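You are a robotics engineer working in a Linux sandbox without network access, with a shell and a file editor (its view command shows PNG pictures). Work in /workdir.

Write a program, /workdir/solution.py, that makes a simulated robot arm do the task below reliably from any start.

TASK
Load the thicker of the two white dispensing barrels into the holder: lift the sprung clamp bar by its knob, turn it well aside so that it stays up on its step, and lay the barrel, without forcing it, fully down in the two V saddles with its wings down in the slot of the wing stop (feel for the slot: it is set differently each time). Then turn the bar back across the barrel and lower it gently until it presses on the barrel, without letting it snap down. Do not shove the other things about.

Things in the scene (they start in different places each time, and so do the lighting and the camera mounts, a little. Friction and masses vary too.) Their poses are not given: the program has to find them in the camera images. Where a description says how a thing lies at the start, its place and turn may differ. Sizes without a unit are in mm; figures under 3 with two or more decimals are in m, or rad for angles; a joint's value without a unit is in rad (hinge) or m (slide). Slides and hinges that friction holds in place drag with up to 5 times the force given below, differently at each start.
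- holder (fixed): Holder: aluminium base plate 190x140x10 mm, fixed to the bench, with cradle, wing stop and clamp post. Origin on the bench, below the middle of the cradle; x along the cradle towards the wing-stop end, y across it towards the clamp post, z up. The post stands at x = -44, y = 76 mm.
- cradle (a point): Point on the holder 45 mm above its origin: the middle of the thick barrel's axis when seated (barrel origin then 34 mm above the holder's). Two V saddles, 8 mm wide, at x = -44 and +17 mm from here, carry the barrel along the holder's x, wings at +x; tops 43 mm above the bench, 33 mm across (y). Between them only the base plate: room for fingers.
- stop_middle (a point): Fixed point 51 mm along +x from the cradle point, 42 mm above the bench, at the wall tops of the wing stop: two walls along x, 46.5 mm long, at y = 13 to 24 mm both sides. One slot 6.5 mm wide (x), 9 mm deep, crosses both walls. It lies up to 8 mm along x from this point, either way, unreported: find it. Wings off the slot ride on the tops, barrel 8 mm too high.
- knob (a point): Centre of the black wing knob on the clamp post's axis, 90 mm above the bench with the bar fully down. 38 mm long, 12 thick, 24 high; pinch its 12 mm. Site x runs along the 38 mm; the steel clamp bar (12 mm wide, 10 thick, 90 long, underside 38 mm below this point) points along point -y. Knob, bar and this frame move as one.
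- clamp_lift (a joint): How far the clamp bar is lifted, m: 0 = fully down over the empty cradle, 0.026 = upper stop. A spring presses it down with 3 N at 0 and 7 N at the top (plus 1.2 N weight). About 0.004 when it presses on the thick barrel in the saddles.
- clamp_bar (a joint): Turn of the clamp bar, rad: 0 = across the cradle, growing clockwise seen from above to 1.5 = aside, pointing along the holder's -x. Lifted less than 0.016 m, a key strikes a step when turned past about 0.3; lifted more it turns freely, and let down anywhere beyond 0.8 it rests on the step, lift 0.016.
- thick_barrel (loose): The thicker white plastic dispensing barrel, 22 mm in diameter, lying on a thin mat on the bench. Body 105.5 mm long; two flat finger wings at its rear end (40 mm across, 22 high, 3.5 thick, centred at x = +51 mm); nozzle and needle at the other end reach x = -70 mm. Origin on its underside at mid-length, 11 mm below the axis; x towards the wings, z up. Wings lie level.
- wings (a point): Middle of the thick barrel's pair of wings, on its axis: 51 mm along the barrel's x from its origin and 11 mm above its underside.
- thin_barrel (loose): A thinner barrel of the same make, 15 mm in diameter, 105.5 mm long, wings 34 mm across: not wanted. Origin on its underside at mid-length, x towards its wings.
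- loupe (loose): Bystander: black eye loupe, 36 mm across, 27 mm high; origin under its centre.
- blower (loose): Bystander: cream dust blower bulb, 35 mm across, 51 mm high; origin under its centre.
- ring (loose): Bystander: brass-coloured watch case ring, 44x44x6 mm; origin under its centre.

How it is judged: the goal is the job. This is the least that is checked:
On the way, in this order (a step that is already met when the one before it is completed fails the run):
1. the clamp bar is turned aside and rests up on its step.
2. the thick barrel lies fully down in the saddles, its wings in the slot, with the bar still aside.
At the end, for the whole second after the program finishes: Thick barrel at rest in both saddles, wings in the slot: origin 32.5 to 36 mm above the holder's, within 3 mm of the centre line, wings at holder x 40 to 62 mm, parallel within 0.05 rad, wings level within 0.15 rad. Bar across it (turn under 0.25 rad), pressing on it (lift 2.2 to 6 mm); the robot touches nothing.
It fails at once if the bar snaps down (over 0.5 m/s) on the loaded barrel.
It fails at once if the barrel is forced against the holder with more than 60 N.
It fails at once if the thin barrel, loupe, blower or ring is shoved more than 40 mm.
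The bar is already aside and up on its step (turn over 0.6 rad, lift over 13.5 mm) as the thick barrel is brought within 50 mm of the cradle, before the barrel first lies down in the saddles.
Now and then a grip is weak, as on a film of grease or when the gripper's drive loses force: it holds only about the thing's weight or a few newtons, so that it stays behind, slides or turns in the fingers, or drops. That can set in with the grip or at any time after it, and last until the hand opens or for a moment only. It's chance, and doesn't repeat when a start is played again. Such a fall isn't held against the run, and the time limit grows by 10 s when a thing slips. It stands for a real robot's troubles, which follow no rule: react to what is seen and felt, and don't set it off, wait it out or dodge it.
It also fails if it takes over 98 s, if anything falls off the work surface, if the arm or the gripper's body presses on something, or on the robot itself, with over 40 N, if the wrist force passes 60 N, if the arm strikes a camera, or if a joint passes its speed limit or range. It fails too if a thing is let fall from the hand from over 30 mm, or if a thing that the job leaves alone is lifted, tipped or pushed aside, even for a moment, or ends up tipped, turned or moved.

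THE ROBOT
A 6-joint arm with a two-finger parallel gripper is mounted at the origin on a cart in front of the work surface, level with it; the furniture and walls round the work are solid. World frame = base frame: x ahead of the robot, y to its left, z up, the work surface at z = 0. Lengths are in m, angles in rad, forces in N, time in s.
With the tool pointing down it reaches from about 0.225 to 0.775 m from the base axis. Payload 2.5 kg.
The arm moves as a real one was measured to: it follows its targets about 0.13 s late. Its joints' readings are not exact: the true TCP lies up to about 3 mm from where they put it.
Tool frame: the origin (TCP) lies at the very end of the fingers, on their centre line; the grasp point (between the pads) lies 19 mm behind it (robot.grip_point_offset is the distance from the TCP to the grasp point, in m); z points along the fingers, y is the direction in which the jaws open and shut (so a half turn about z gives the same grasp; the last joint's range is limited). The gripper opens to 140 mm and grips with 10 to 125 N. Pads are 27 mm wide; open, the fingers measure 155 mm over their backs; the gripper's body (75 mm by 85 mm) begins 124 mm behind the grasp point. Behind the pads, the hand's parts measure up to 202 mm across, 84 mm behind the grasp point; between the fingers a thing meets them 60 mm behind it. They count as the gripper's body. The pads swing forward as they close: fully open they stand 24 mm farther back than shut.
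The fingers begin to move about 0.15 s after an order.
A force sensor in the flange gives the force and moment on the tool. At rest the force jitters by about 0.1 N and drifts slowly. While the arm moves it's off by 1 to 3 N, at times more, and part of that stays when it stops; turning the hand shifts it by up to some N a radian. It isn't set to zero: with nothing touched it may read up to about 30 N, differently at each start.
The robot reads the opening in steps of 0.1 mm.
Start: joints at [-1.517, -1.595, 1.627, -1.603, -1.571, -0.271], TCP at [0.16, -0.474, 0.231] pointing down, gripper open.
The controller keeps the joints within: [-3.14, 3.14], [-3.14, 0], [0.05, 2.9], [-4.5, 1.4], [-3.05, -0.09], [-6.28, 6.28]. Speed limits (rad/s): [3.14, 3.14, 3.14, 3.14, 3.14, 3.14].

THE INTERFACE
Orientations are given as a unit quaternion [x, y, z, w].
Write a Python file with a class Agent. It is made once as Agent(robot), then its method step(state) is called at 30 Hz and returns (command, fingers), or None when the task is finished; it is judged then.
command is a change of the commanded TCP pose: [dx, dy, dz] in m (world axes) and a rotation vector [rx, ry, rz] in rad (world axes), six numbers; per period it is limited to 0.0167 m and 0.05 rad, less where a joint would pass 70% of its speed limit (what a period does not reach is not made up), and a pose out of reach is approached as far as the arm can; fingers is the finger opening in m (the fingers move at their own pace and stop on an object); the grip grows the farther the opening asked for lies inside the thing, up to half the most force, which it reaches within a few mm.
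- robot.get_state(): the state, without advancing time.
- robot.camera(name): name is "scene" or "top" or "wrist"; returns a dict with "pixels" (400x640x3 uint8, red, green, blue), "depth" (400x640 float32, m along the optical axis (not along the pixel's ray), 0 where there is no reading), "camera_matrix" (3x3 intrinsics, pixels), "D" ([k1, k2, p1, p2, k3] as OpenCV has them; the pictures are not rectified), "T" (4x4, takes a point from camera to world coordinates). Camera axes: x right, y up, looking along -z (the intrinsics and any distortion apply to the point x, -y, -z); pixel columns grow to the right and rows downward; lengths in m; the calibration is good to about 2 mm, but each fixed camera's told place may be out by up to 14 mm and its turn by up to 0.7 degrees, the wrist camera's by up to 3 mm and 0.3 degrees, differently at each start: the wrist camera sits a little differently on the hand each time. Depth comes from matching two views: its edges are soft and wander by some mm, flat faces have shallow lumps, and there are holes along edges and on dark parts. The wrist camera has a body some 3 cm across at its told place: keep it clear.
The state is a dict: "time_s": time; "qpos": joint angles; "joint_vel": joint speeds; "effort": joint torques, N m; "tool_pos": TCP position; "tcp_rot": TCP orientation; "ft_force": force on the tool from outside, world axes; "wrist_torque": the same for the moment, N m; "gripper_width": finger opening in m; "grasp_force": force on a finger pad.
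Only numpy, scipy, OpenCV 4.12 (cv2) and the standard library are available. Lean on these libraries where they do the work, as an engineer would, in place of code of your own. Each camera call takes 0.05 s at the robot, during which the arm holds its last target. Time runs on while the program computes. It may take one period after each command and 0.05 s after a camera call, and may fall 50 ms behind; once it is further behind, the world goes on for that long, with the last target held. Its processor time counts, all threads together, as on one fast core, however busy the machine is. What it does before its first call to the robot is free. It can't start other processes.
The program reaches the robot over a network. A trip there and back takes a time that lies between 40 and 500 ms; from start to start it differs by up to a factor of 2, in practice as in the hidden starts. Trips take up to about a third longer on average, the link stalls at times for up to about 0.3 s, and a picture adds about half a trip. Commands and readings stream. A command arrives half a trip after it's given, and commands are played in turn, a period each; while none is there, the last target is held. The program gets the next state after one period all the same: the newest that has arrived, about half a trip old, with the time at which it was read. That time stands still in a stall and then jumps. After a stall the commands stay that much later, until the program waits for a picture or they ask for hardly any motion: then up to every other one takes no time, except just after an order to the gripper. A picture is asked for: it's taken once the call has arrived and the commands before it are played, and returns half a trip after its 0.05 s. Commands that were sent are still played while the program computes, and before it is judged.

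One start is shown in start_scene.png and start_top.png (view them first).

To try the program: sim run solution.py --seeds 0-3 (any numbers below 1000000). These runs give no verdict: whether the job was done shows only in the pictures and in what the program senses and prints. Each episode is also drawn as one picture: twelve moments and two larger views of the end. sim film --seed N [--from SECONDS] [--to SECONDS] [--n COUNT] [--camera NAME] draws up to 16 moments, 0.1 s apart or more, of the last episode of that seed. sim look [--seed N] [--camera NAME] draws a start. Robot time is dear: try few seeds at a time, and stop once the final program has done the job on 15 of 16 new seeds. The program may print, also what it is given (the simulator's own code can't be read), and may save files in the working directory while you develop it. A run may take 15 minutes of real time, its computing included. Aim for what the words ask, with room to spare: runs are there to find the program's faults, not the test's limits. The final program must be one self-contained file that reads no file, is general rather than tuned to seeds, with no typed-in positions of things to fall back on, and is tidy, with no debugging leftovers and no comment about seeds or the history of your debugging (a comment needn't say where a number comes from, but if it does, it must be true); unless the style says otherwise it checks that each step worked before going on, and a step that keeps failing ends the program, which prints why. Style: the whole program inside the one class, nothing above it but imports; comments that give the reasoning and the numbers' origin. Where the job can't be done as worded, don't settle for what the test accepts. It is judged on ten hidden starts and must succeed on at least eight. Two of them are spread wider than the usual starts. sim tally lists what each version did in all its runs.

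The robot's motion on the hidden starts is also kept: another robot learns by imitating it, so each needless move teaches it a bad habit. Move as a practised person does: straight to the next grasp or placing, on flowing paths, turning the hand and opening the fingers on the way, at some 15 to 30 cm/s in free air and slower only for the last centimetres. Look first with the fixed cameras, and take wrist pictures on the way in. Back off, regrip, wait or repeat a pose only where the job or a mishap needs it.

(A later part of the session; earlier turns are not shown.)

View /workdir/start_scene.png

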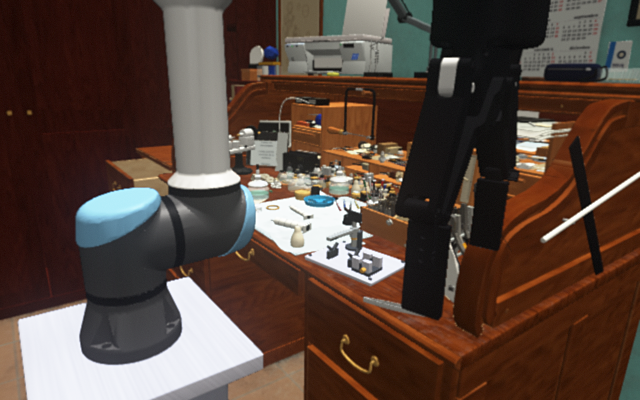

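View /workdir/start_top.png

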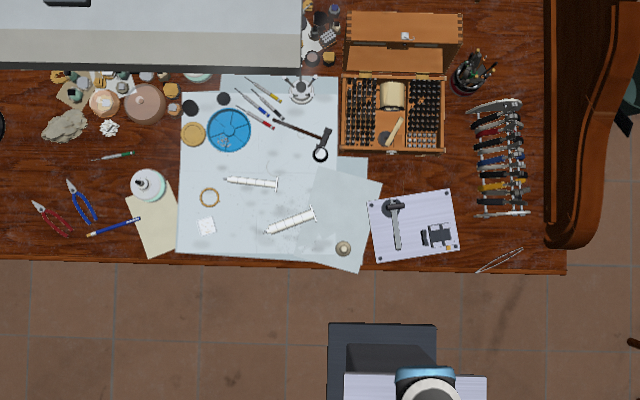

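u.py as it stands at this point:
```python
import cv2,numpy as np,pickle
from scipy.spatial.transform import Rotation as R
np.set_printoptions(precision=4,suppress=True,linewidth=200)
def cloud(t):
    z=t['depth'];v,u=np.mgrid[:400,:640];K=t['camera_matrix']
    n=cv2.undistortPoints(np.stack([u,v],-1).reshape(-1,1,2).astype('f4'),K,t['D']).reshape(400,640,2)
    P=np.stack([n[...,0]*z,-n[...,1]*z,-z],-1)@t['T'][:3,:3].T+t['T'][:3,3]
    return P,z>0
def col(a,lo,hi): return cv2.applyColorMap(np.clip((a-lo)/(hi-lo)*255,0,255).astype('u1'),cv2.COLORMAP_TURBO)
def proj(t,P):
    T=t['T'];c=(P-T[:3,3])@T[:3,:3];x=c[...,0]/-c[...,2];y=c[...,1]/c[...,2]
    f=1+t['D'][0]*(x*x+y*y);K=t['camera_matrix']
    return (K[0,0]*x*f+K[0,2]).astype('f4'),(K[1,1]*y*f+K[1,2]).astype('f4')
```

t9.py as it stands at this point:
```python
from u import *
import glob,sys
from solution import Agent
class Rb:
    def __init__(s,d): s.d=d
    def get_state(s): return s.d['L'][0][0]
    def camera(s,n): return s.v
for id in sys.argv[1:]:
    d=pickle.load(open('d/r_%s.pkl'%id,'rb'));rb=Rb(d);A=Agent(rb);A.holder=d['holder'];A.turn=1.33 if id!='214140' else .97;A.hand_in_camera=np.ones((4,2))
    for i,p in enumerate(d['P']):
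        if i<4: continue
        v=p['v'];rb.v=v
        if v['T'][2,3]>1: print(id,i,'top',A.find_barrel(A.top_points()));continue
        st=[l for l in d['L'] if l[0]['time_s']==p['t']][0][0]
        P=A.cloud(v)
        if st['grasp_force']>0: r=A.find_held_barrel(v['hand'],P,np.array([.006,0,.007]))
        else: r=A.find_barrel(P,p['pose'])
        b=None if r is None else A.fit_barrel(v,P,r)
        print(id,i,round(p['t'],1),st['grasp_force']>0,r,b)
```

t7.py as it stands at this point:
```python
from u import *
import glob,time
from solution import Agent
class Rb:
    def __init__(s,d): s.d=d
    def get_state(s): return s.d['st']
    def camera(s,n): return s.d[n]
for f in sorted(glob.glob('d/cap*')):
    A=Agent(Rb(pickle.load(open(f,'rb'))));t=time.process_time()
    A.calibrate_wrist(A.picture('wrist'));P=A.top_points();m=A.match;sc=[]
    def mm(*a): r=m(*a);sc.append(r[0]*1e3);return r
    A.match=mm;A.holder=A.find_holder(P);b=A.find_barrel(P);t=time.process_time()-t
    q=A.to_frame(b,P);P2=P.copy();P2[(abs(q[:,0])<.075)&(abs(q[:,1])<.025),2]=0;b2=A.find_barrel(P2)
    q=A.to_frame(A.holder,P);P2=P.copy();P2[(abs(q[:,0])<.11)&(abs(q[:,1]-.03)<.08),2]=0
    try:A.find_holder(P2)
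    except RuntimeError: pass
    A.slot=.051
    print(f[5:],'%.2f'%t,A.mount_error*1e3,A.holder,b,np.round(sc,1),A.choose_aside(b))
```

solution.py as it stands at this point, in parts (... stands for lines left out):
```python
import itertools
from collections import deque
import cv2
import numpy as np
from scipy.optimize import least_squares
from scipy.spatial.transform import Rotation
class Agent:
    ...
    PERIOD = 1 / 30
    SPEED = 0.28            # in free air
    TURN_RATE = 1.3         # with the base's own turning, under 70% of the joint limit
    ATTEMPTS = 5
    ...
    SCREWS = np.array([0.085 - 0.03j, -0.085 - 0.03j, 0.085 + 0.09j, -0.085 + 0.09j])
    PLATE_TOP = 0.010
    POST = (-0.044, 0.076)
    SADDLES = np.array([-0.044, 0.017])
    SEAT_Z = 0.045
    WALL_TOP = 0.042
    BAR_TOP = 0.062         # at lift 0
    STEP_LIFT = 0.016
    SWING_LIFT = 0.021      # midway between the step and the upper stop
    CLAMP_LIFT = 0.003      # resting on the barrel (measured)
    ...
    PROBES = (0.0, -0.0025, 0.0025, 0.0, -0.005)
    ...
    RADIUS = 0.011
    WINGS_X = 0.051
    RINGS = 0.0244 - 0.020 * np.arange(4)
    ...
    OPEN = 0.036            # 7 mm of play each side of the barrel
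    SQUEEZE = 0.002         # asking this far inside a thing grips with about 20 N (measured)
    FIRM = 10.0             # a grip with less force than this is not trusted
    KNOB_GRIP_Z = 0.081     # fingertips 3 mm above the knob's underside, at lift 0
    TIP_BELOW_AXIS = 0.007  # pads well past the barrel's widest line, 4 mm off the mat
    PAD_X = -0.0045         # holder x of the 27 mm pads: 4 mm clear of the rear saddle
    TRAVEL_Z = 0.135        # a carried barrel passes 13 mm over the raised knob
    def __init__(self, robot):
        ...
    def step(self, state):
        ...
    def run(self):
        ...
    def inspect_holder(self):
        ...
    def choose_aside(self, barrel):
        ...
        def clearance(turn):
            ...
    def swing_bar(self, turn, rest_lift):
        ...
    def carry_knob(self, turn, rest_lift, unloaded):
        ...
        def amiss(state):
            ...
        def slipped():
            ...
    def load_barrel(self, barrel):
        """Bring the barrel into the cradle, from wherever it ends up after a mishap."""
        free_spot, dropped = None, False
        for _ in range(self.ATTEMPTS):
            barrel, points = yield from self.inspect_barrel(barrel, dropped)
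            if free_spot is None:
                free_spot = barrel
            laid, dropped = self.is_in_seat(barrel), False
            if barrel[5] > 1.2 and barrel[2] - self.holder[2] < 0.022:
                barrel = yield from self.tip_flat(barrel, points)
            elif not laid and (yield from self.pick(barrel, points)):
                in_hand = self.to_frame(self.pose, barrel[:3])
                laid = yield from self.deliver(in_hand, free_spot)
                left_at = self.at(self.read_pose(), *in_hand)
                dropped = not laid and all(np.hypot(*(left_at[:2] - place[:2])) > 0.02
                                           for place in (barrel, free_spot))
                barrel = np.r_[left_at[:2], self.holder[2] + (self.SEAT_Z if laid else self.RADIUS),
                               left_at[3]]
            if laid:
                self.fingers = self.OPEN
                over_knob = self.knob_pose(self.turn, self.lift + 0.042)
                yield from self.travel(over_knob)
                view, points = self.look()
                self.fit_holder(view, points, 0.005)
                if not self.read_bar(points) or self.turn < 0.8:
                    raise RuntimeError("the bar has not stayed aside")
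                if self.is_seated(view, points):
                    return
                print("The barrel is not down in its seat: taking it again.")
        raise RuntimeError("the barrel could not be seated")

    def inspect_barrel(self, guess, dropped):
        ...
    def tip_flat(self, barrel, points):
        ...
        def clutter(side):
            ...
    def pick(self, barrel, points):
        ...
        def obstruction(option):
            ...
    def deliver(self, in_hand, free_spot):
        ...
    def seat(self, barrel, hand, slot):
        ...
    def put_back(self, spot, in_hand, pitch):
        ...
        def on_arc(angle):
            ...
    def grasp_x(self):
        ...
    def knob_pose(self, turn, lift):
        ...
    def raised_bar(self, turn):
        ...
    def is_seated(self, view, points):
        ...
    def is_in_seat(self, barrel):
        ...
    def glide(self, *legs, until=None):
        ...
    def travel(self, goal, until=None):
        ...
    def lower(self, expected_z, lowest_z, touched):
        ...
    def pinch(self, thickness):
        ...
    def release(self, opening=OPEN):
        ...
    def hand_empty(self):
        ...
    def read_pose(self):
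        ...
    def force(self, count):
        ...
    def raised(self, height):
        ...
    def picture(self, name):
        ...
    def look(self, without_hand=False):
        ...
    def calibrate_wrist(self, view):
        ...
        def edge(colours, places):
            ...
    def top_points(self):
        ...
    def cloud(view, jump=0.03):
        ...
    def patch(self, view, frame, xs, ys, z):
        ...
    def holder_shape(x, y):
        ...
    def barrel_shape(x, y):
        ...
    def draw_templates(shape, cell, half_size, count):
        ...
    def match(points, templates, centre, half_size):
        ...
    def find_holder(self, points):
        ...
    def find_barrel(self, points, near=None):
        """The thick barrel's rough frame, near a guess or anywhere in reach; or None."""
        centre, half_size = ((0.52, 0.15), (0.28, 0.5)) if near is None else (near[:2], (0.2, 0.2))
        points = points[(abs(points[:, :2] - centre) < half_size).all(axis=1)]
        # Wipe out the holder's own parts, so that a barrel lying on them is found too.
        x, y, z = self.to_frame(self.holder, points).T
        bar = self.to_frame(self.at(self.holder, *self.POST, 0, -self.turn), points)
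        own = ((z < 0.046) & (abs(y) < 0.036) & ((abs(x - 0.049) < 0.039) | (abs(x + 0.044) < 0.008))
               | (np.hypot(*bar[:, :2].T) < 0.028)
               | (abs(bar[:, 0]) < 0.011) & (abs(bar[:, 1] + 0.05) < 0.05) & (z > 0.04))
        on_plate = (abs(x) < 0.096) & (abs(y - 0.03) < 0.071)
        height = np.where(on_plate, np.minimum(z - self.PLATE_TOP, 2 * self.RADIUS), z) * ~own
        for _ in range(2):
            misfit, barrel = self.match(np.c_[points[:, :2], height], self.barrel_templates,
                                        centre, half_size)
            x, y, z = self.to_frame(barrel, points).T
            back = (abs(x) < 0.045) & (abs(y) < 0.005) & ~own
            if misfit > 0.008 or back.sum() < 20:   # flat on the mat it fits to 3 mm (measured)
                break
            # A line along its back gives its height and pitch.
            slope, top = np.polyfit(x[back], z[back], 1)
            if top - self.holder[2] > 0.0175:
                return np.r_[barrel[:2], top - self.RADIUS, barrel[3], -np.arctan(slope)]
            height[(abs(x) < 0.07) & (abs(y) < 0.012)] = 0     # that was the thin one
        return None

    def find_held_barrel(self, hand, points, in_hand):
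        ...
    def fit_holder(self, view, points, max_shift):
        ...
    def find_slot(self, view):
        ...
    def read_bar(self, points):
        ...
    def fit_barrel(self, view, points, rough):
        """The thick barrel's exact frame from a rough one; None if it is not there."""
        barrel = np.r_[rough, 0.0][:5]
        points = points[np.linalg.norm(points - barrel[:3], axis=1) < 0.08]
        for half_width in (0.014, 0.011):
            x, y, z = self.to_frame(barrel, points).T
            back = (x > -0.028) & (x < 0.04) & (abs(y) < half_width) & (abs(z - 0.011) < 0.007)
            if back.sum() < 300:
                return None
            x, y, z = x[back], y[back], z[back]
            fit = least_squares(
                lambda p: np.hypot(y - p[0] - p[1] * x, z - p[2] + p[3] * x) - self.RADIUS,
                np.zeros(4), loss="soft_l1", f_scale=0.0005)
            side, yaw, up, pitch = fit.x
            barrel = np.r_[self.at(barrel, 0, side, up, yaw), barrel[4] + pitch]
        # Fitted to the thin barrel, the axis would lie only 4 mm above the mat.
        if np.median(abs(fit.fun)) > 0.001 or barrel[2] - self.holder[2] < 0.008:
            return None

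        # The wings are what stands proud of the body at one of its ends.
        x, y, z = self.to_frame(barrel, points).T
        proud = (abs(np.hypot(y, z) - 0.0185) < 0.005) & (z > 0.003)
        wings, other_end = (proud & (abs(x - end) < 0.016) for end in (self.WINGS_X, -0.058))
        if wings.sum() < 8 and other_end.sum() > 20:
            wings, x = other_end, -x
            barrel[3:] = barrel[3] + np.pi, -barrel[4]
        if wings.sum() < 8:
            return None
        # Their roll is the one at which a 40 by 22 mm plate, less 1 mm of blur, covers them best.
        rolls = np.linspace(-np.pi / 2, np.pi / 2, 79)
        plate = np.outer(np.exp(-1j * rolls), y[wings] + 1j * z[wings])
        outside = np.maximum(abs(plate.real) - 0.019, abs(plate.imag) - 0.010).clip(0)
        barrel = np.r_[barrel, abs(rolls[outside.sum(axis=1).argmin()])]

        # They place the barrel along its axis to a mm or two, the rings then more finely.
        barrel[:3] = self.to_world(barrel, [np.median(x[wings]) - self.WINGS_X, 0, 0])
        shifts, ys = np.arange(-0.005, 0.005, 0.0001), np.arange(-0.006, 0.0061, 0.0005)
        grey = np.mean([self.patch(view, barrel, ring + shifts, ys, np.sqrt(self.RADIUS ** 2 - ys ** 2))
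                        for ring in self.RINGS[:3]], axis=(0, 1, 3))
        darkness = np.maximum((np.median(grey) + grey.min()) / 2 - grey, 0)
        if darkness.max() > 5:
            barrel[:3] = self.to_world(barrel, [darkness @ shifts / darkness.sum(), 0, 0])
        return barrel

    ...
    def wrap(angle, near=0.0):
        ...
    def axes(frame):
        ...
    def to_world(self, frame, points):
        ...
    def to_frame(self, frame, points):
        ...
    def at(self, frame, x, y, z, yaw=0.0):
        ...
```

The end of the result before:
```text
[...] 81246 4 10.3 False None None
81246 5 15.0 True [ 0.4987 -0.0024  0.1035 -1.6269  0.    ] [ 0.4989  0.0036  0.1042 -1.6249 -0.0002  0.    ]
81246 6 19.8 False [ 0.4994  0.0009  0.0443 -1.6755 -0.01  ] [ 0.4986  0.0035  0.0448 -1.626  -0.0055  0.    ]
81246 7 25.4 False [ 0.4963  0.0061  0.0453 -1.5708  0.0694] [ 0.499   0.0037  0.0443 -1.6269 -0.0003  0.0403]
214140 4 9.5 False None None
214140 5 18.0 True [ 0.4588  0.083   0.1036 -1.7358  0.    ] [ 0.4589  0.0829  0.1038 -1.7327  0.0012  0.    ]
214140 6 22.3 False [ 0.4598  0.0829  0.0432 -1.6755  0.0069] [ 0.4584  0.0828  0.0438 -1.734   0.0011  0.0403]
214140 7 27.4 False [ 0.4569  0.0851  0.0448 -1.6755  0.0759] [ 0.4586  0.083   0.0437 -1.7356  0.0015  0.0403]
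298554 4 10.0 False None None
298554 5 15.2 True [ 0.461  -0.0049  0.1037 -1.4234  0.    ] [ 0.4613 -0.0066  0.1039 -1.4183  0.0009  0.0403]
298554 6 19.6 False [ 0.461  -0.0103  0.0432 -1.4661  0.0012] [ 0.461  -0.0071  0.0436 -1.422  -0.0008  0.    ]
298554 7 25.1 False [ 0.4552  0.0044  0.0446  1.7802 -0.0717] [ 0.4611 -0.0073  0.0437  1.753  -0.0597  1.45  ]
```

```bash
cd /workdir; python3 - <<'E'
from u import *
from solution import Agent
A=Agent.__new__(Agent)
d=pickle.load(open('d/r_785669.pkl','rb'));A.holder=d['holder']
ims=[]
for i in (9,10):
  v=d['P'][i]['v'];P=A.cloud(v);b=np.array([0.4903,0.0139,0.0484,-1.7265,-0.0745])
  x,y,z=A.to_frame(b,P).T
  k=(abs(x-.051)<.016)&(abs(np.hypot(y,z)-.0185)<.005)&(z>.003);print(k.sum(),np.c_[x,y,z][k][::4]*1e3)
  Q,m=cloud(v);h=col(Q[...,2],0,.07);h[~m]=0;ims.append(cv2.resize(h[120:300,270:360],None,fx=5,fy=5,interpolation=0))
cv2.imwrite('m.png',np.hstack(ims))
E
```

View /workdir/m.png

```text
102 [[ 53.0065 -17.0662   3.0218]
 [ 52.6601 -14.3192   6.515 ]
 [ 52.6699 -17.7663   7.2624]
 [ 52.4726  16.2064   5.6339]
 [ 52.8757  12.4656   9.3851]
 [ 52.4189  -9.9093  10.3274]
 [ 52.3083 -13.3464  10.16  ]
 [ 52.419  -16.7282  11.6328]
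 [ 52.4046  17.5186  11.2292]
 [ 52.2577  14.1238  10.8134]
 [ 52.0108  10.7642   9.6574]
 [ 51.8104  -9.0173  11.9573]
 [ 51.6292 -12.448   11.2775]
 [ 51.4462 -15.8959  10.5848]
 [ 51.5581  18.43    11.1052]
 [ 51.4123  15.0305  10.707 ]
 [ 51.3944  11.5622  11.2343]
 [ 51.4247   8.0891  12.1037]
 [ 50.9109  -9.8554  11.7655]
 [ 50.6079 -13.3142  10.2343]
 [ 50.4309 -16.7779   9.6017]
 [ 50.8938  16.6197  12.7769]
 [ 50.584   13.3166  11.2211]
 [ 50.4778   9.8918  11.1092]
 [ 49.2837  17.0989   7.4941]
 [ 49.0697  13.6784   6.6485]]
0 []
```

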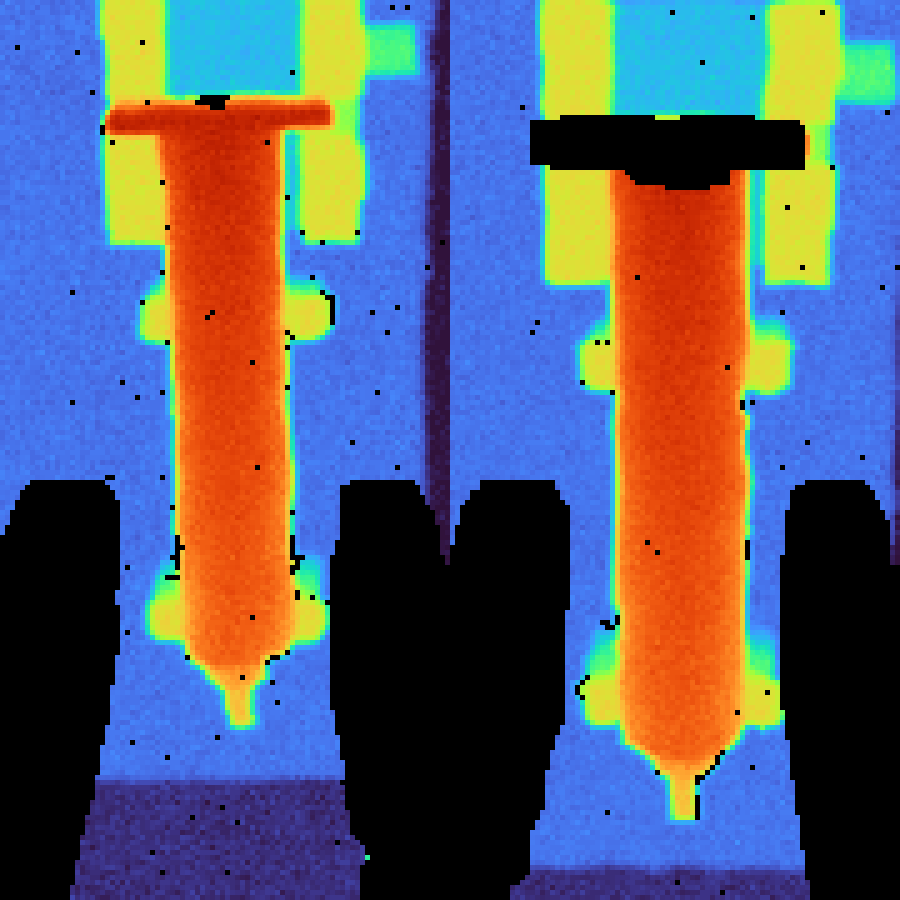

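```bash
cd /workdir; python3 - <<'E'
s=open('solution.py').read()
def rep(a,b):
    global s
    assert s.count(a)==1,a
    s=s.replace(a,b)
def between(a,b,new):
    global s
    i=s.index(a);j=s.index(b,i);s=s[:i]+new+s[j:]
between("                barrel = np.r_[left_at[:2]","            if laid:",'''                on_holder = np.hypot(*(left_at - self.holder)[:2]) < 0.08
                left_at[2] = self.holder[2] + (self.SEAT_Z if on_holder else self.RADIUS)
                barrel = left_at
''')
between("        # The wings are what","        # Their roll",'''        # The wings are what stands proud of the body where its back ends, at one end or the other.
        x, y, z = self.to_frame(barrel, points).T
        back = (abs(y) < 0.004) & (abs(z - 0.015) < 0.007) & (abs(x) < 0.072)
        proud = (abs(np.hypot(y, z) - 0.0185) < 0.005) & (z > 0.003)
        wings, other_end = (proud & (abs(along - np.percentile(along[back], 99) + 0.001) < 0.0045)
                            for along in (x, -x))
        if wings.sum() < 15 < other_end.sum():
            wings, x = other_end, -x
            barrel[3:] = barrel[3] + np.pi, -barrel[4]
        if wings.sum() < 15:
            return None
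''')
rep("- 0.010).clip(0)","- 0.010).clip(0, 0.004)")
rep("np.minimum(z - self.PLATE_TOP, 2 * self.RADIUS), z) * ~own","np.minimum(z - self.PLATE_TOP, 2 * self.RADIUS),\n                          np.minimum(z, 0.04)) * ~own")
open('solution.py','w').write(s)
E
python3 t9.py 407745 241560 785669 655252 81246 214140 298554 | grep -v top;python3 t7.py | cut -c40-170
```

```text
407745 4 10.2 False [0.511  0.2794 0.012  2.1991 0.0043] [0.511  0.281  0.0124 2.164  0.0011 0.0403]
407745 5 14.1 False [ 0.502   0.2173  0.0165  2.7227 -0.0866] [ 0.5006  0.2179  0.0169  2.7438 -0.0876  1.5708]
407745 7 19.8 False [ 0.5021  0.2181  0.0164  2.7227 -0.0902] [ 0.501   0.2183  0.0168  2.7445 -0.0882  1.5305]
407745 9 25.6 False [ 0.5017  0.2171  0.0165  2.7227 -0.0886] [ 0.501   0.2182  0.0169  2.7402 -0.0897  1.5708]
407745 11 31.5 False [ 0.5017  0.2171  0.0164  2.7227 -0.0912] [ 0.501   0.2181  0.0168  2.7405 -0.0896  1.5305]
407745 13 37.5 False [ 0.5021  0.2181  0.0164  2.7227 -0.0884] [ 0.5011  0.2182  0.0168  2.7391 -0.0908  1.5305]
241560 4 11.1 False [0.4445 0.3556 0.0118 1.4661 0.0014] [0.4441 0.3559 0.0122 1.4334 0.0004 0.    ]
241560 5 16.9 False [ 0.4239  0.1125  0.0152  0.9425 -0.1077] None
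241560 7 22.2 False [ 0.4249  0.1131  0.0152  0.9425 -0.1134] [ 0.4229  0.1128  0.0154  0.9383 -0.1159  1.5305]
241560 9 27.8 False [ 0.4246  0.1133  0.0152  0.9425 -0.1143] [ 0.4231  0.1126  0.0153  0.9458 -0.1162  1.5708]
241560 11 33.3 False [ 0.4249  0.1131  0.0153  0.9425 -0.1135] [ 0.423   0.1127  0.0154  0.944  -0.1145  1.5708]
241560 13 38.9 False [ 0.4246  0.1133  0.0153  0.9425 -0.1157] [ 0.4231  0.1126  0.0154  0.9502 -0.1166  1.5305]
785669 4 11.8 False [ 0.516   0.3758  0.0124 -0.3142 -0.001 ] [ 0.5159  0.3747  0.0129 -0.2828  0.0054  0.0403]
785669 5 16.2 True [ 0.49    0.018   0.1021 -1.7465  0.06  ] [ 0.4897  0.0161  0.1018 -1.7484  0.0575  0.    ]
785669 6 18.9 True [ 0.4904  0.0178  0.0881 -1.7469  0.    ] [ 0.4899  0.0154  0.0882 -1.7512  0.0097  0.0403]
785669 7 21.6 True [ 0.4903  0.0175  0.0885 -1.7468 -0.04  ] [ 0.4899  0.0153  0.0884 -1.7522 -0.0404  0.0403]
785669 8 25.9 False [ 0.4896  0.0084  0.0483 -1.6755 -0.0777] [ 0.4908  0.0135  0.0483 -1.7308 -0.078   0.0403]
785669 9 27.7 False [ 0.4893  0.0142  0.048  -1.6755 -0.0794] [ 0.4903  0.0139  0.0484 -1.7265 -0.0745  0.0403]
785669 10 30.4 False [ 0.4896  0.0188  0.0476 -1.7802 -0.0686] None
785669 12 34.6 False [ 0.4921  0.0179  0.0476 -1.6755 -0.0655] [ 0.49    0.014   0.0484 -1.7348 -0.0727  0.    ]
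785669 13 37.1 True [ 0.4909  0.0175  0.0985 -1.7465 -0.08  ] [ 0.4902  0.0135  0.0994 -1.7431 -0.071   0.    ]
785669 14 43.8 False [ 0.5163  0.3755  0.0125 -0.3142 -0.0039] [ 0.5161  0.3746  0.0129 -0.2909  0.0024  0.    ]
785669 15 48.1 True [ 0.4896  0.0181  0.1033 -1.7466  0.    ] [ 0.4889  0.0139  0.104  -1.7429  0.0049  0.    ]
785669 16 50.7 True [ 0.49    0.018   0.099  -1.7471 -0.02  ] [ 0.4893  0.0137  0.099  -1.75   -0.0232  0.    ]
785669 17 55.5 False [ 0.4897  0.0144  0.044  -1.7802  0.003 ] [ 0.4902  0.0161  0.0444 -1.7548  0.0028  0.    ]
785669 18 60.6 False [ 0.4875  0.026   0.0455  1.4661 -0.0772] [ 0.4895  0.0141  0.0445  1.3944 -0.0134  1.5305]
655252 4 10.4 False None None
655252 5 15.7 True [ 0.4548  0.029   0.104  -1.4584  0.    ] [ 0.4552  0.0251  0.1046 -1.4582  0.0025  0.    ]
655252 6 20.4 False [ 0.4566  0.0242  0.0446 -1.4661 -0.0017] [ 0.455   0.0258  0.045  -1.4576  0.0007  0.    ]
655252 7 25.4 False [ 0.4515  0.0354  0.0455  1.6755 -0.0789] [ 0.4552  0.0248  0.0448  1.6846 -0.0106  1.5708]
81246 4 10.3 False None None
81246 5 15.0 True [ 0.4987 -0.0024  0.1035 -1.6269  0.    ] [ 0.4989  0.0036  0.1042 -1.6249 -0.0002  0.    ]
81246 6 19.8 False [ 0.4994  0.0009  0.0443 -1.6755 -0.01  ] [ 0.4986  0.0035  0.0448 -1.626  -0.0055  0.    ]
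81246 7 25.4 False [ 0.4963  0.0061  0.0453 -1.5708  0.0694] [ 0.499   0.0037  0.0443 -1.6269 -0.0003  0.0403]
214140 4 9.5 False None None
214140 5 18.0 True [ 0.4588  0.083   0.1036 -1.7358  0.    ] [ 0.4589  0.0829  0.1038 -1.7327  0.0012  0.    ]
214140 6 22.3 False [ 0.4598  0.0829  0.0432 -1.6755  0.0069] [ 0.4584  0.0828  0.0438 -1.734   0.0011  0.0403]
214140 7 27.4 False [ 0.4569  0.0851  0.0448 -1.6755  0.0759] [ 0.4586  0.083   0.0437 -1.7356  0.0015  0.0403]
298554 4 10.0 False None None
298554 5 15.2 True [ 0.461  -0.0049  0.1037 -1.4234  0.    ] [ 0.4613 -0.0066  0.1039 -1.4183  0.0009  0.0403]
298554 6 19.6 False [ 0.461  -0.0103  0.0432 -1.4661  0.0012] [ 0.461  -0.0071  0.0436 -1.422  -0.0008  0.    ]
298554 7 25.1 False [ 0.4552  0.0044  0.0446  1.7802 -0.0717] [ 0.4611 -0.0072  0.0437  1.753  -0.0597  1.45  ]
0.49    0.004   0.     -1.8326] [ 0.561   0.226   0.0103  2.0944 -0.0029] [ 7.   2.9  6.5  7.9 11.2] 1.35
32] [ 0.472   0.004   0.     -1.7017] [0.546  0.286  0.0085 0.6283 0.0304] [ 7.5  3.3  5.8  7.3 11.1] 1.35
54] [ 0.484   0.124   0.     -1.7017] [ 0.462   0.397   0.0091 -0.733  -0.019 ] [ 6.9  2.7  6.6  7.3 11. ] 1.35
04] [ 0.46    0.082   0.     -1.8326] [ 0.54    0.244   0.0096 -2.9322 -0.0158] [ 6.6  3.4  6.7  8.  10.9] 1.0
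4] [ 0.472   0.094   0.     -1.4399] [0.537  0.346  0.01   0.6283 0.0011] [ 7.1  2.6  6.1  6.7 11.2] 1.35
1] [ 0.502   0.01    0.     -1.8326] [ 0.546   0.331   0.0093 -1.2566  0.001 ] [ 7.1  2.8  6.5  7.7 11.6] 1.35
36] [ 0.478   0.01    0.     -1.5708] [ 0.513   0.316   0.0091  1.1519 -0.0142] [ 7.1  2.9  6.6  7.5 11.2] 1.35
51] [ 0.478   0.004   0.     -1.7017] [ 0.489   0.43    0.009  -1.885   0.0034] [ 7.2  3.2  4.8  7.5 10.6] 1.35
58] [ 0.472  -0.002   0.     -1.4399] [ 0.579   0.403   0.0107  1.7802 -0.0011] [ 6.8  3.5  6.8  8.  11.3] 1.35
55] [ 0.478   0.004   0.     -1.8326] [0.546  0.259  0.0088 1.6755 0.0009] [ 6.8  3.5  5.4  7.5 10.7] 1.35
6 ] [ 0.46    0.016   0.     -1.8326] [0.531  0.361  0.0103 1.885  0.0247] [ 7.2  3.1  6.6  7.8 10.8] 1.35
5] [ 0.478   0.04    0.     -1.4399] [ 0.552   0.346   0.0095 -2.9322  0.0167] [ 6.7  3.   6.4  6.6 11. ] 1.35
```

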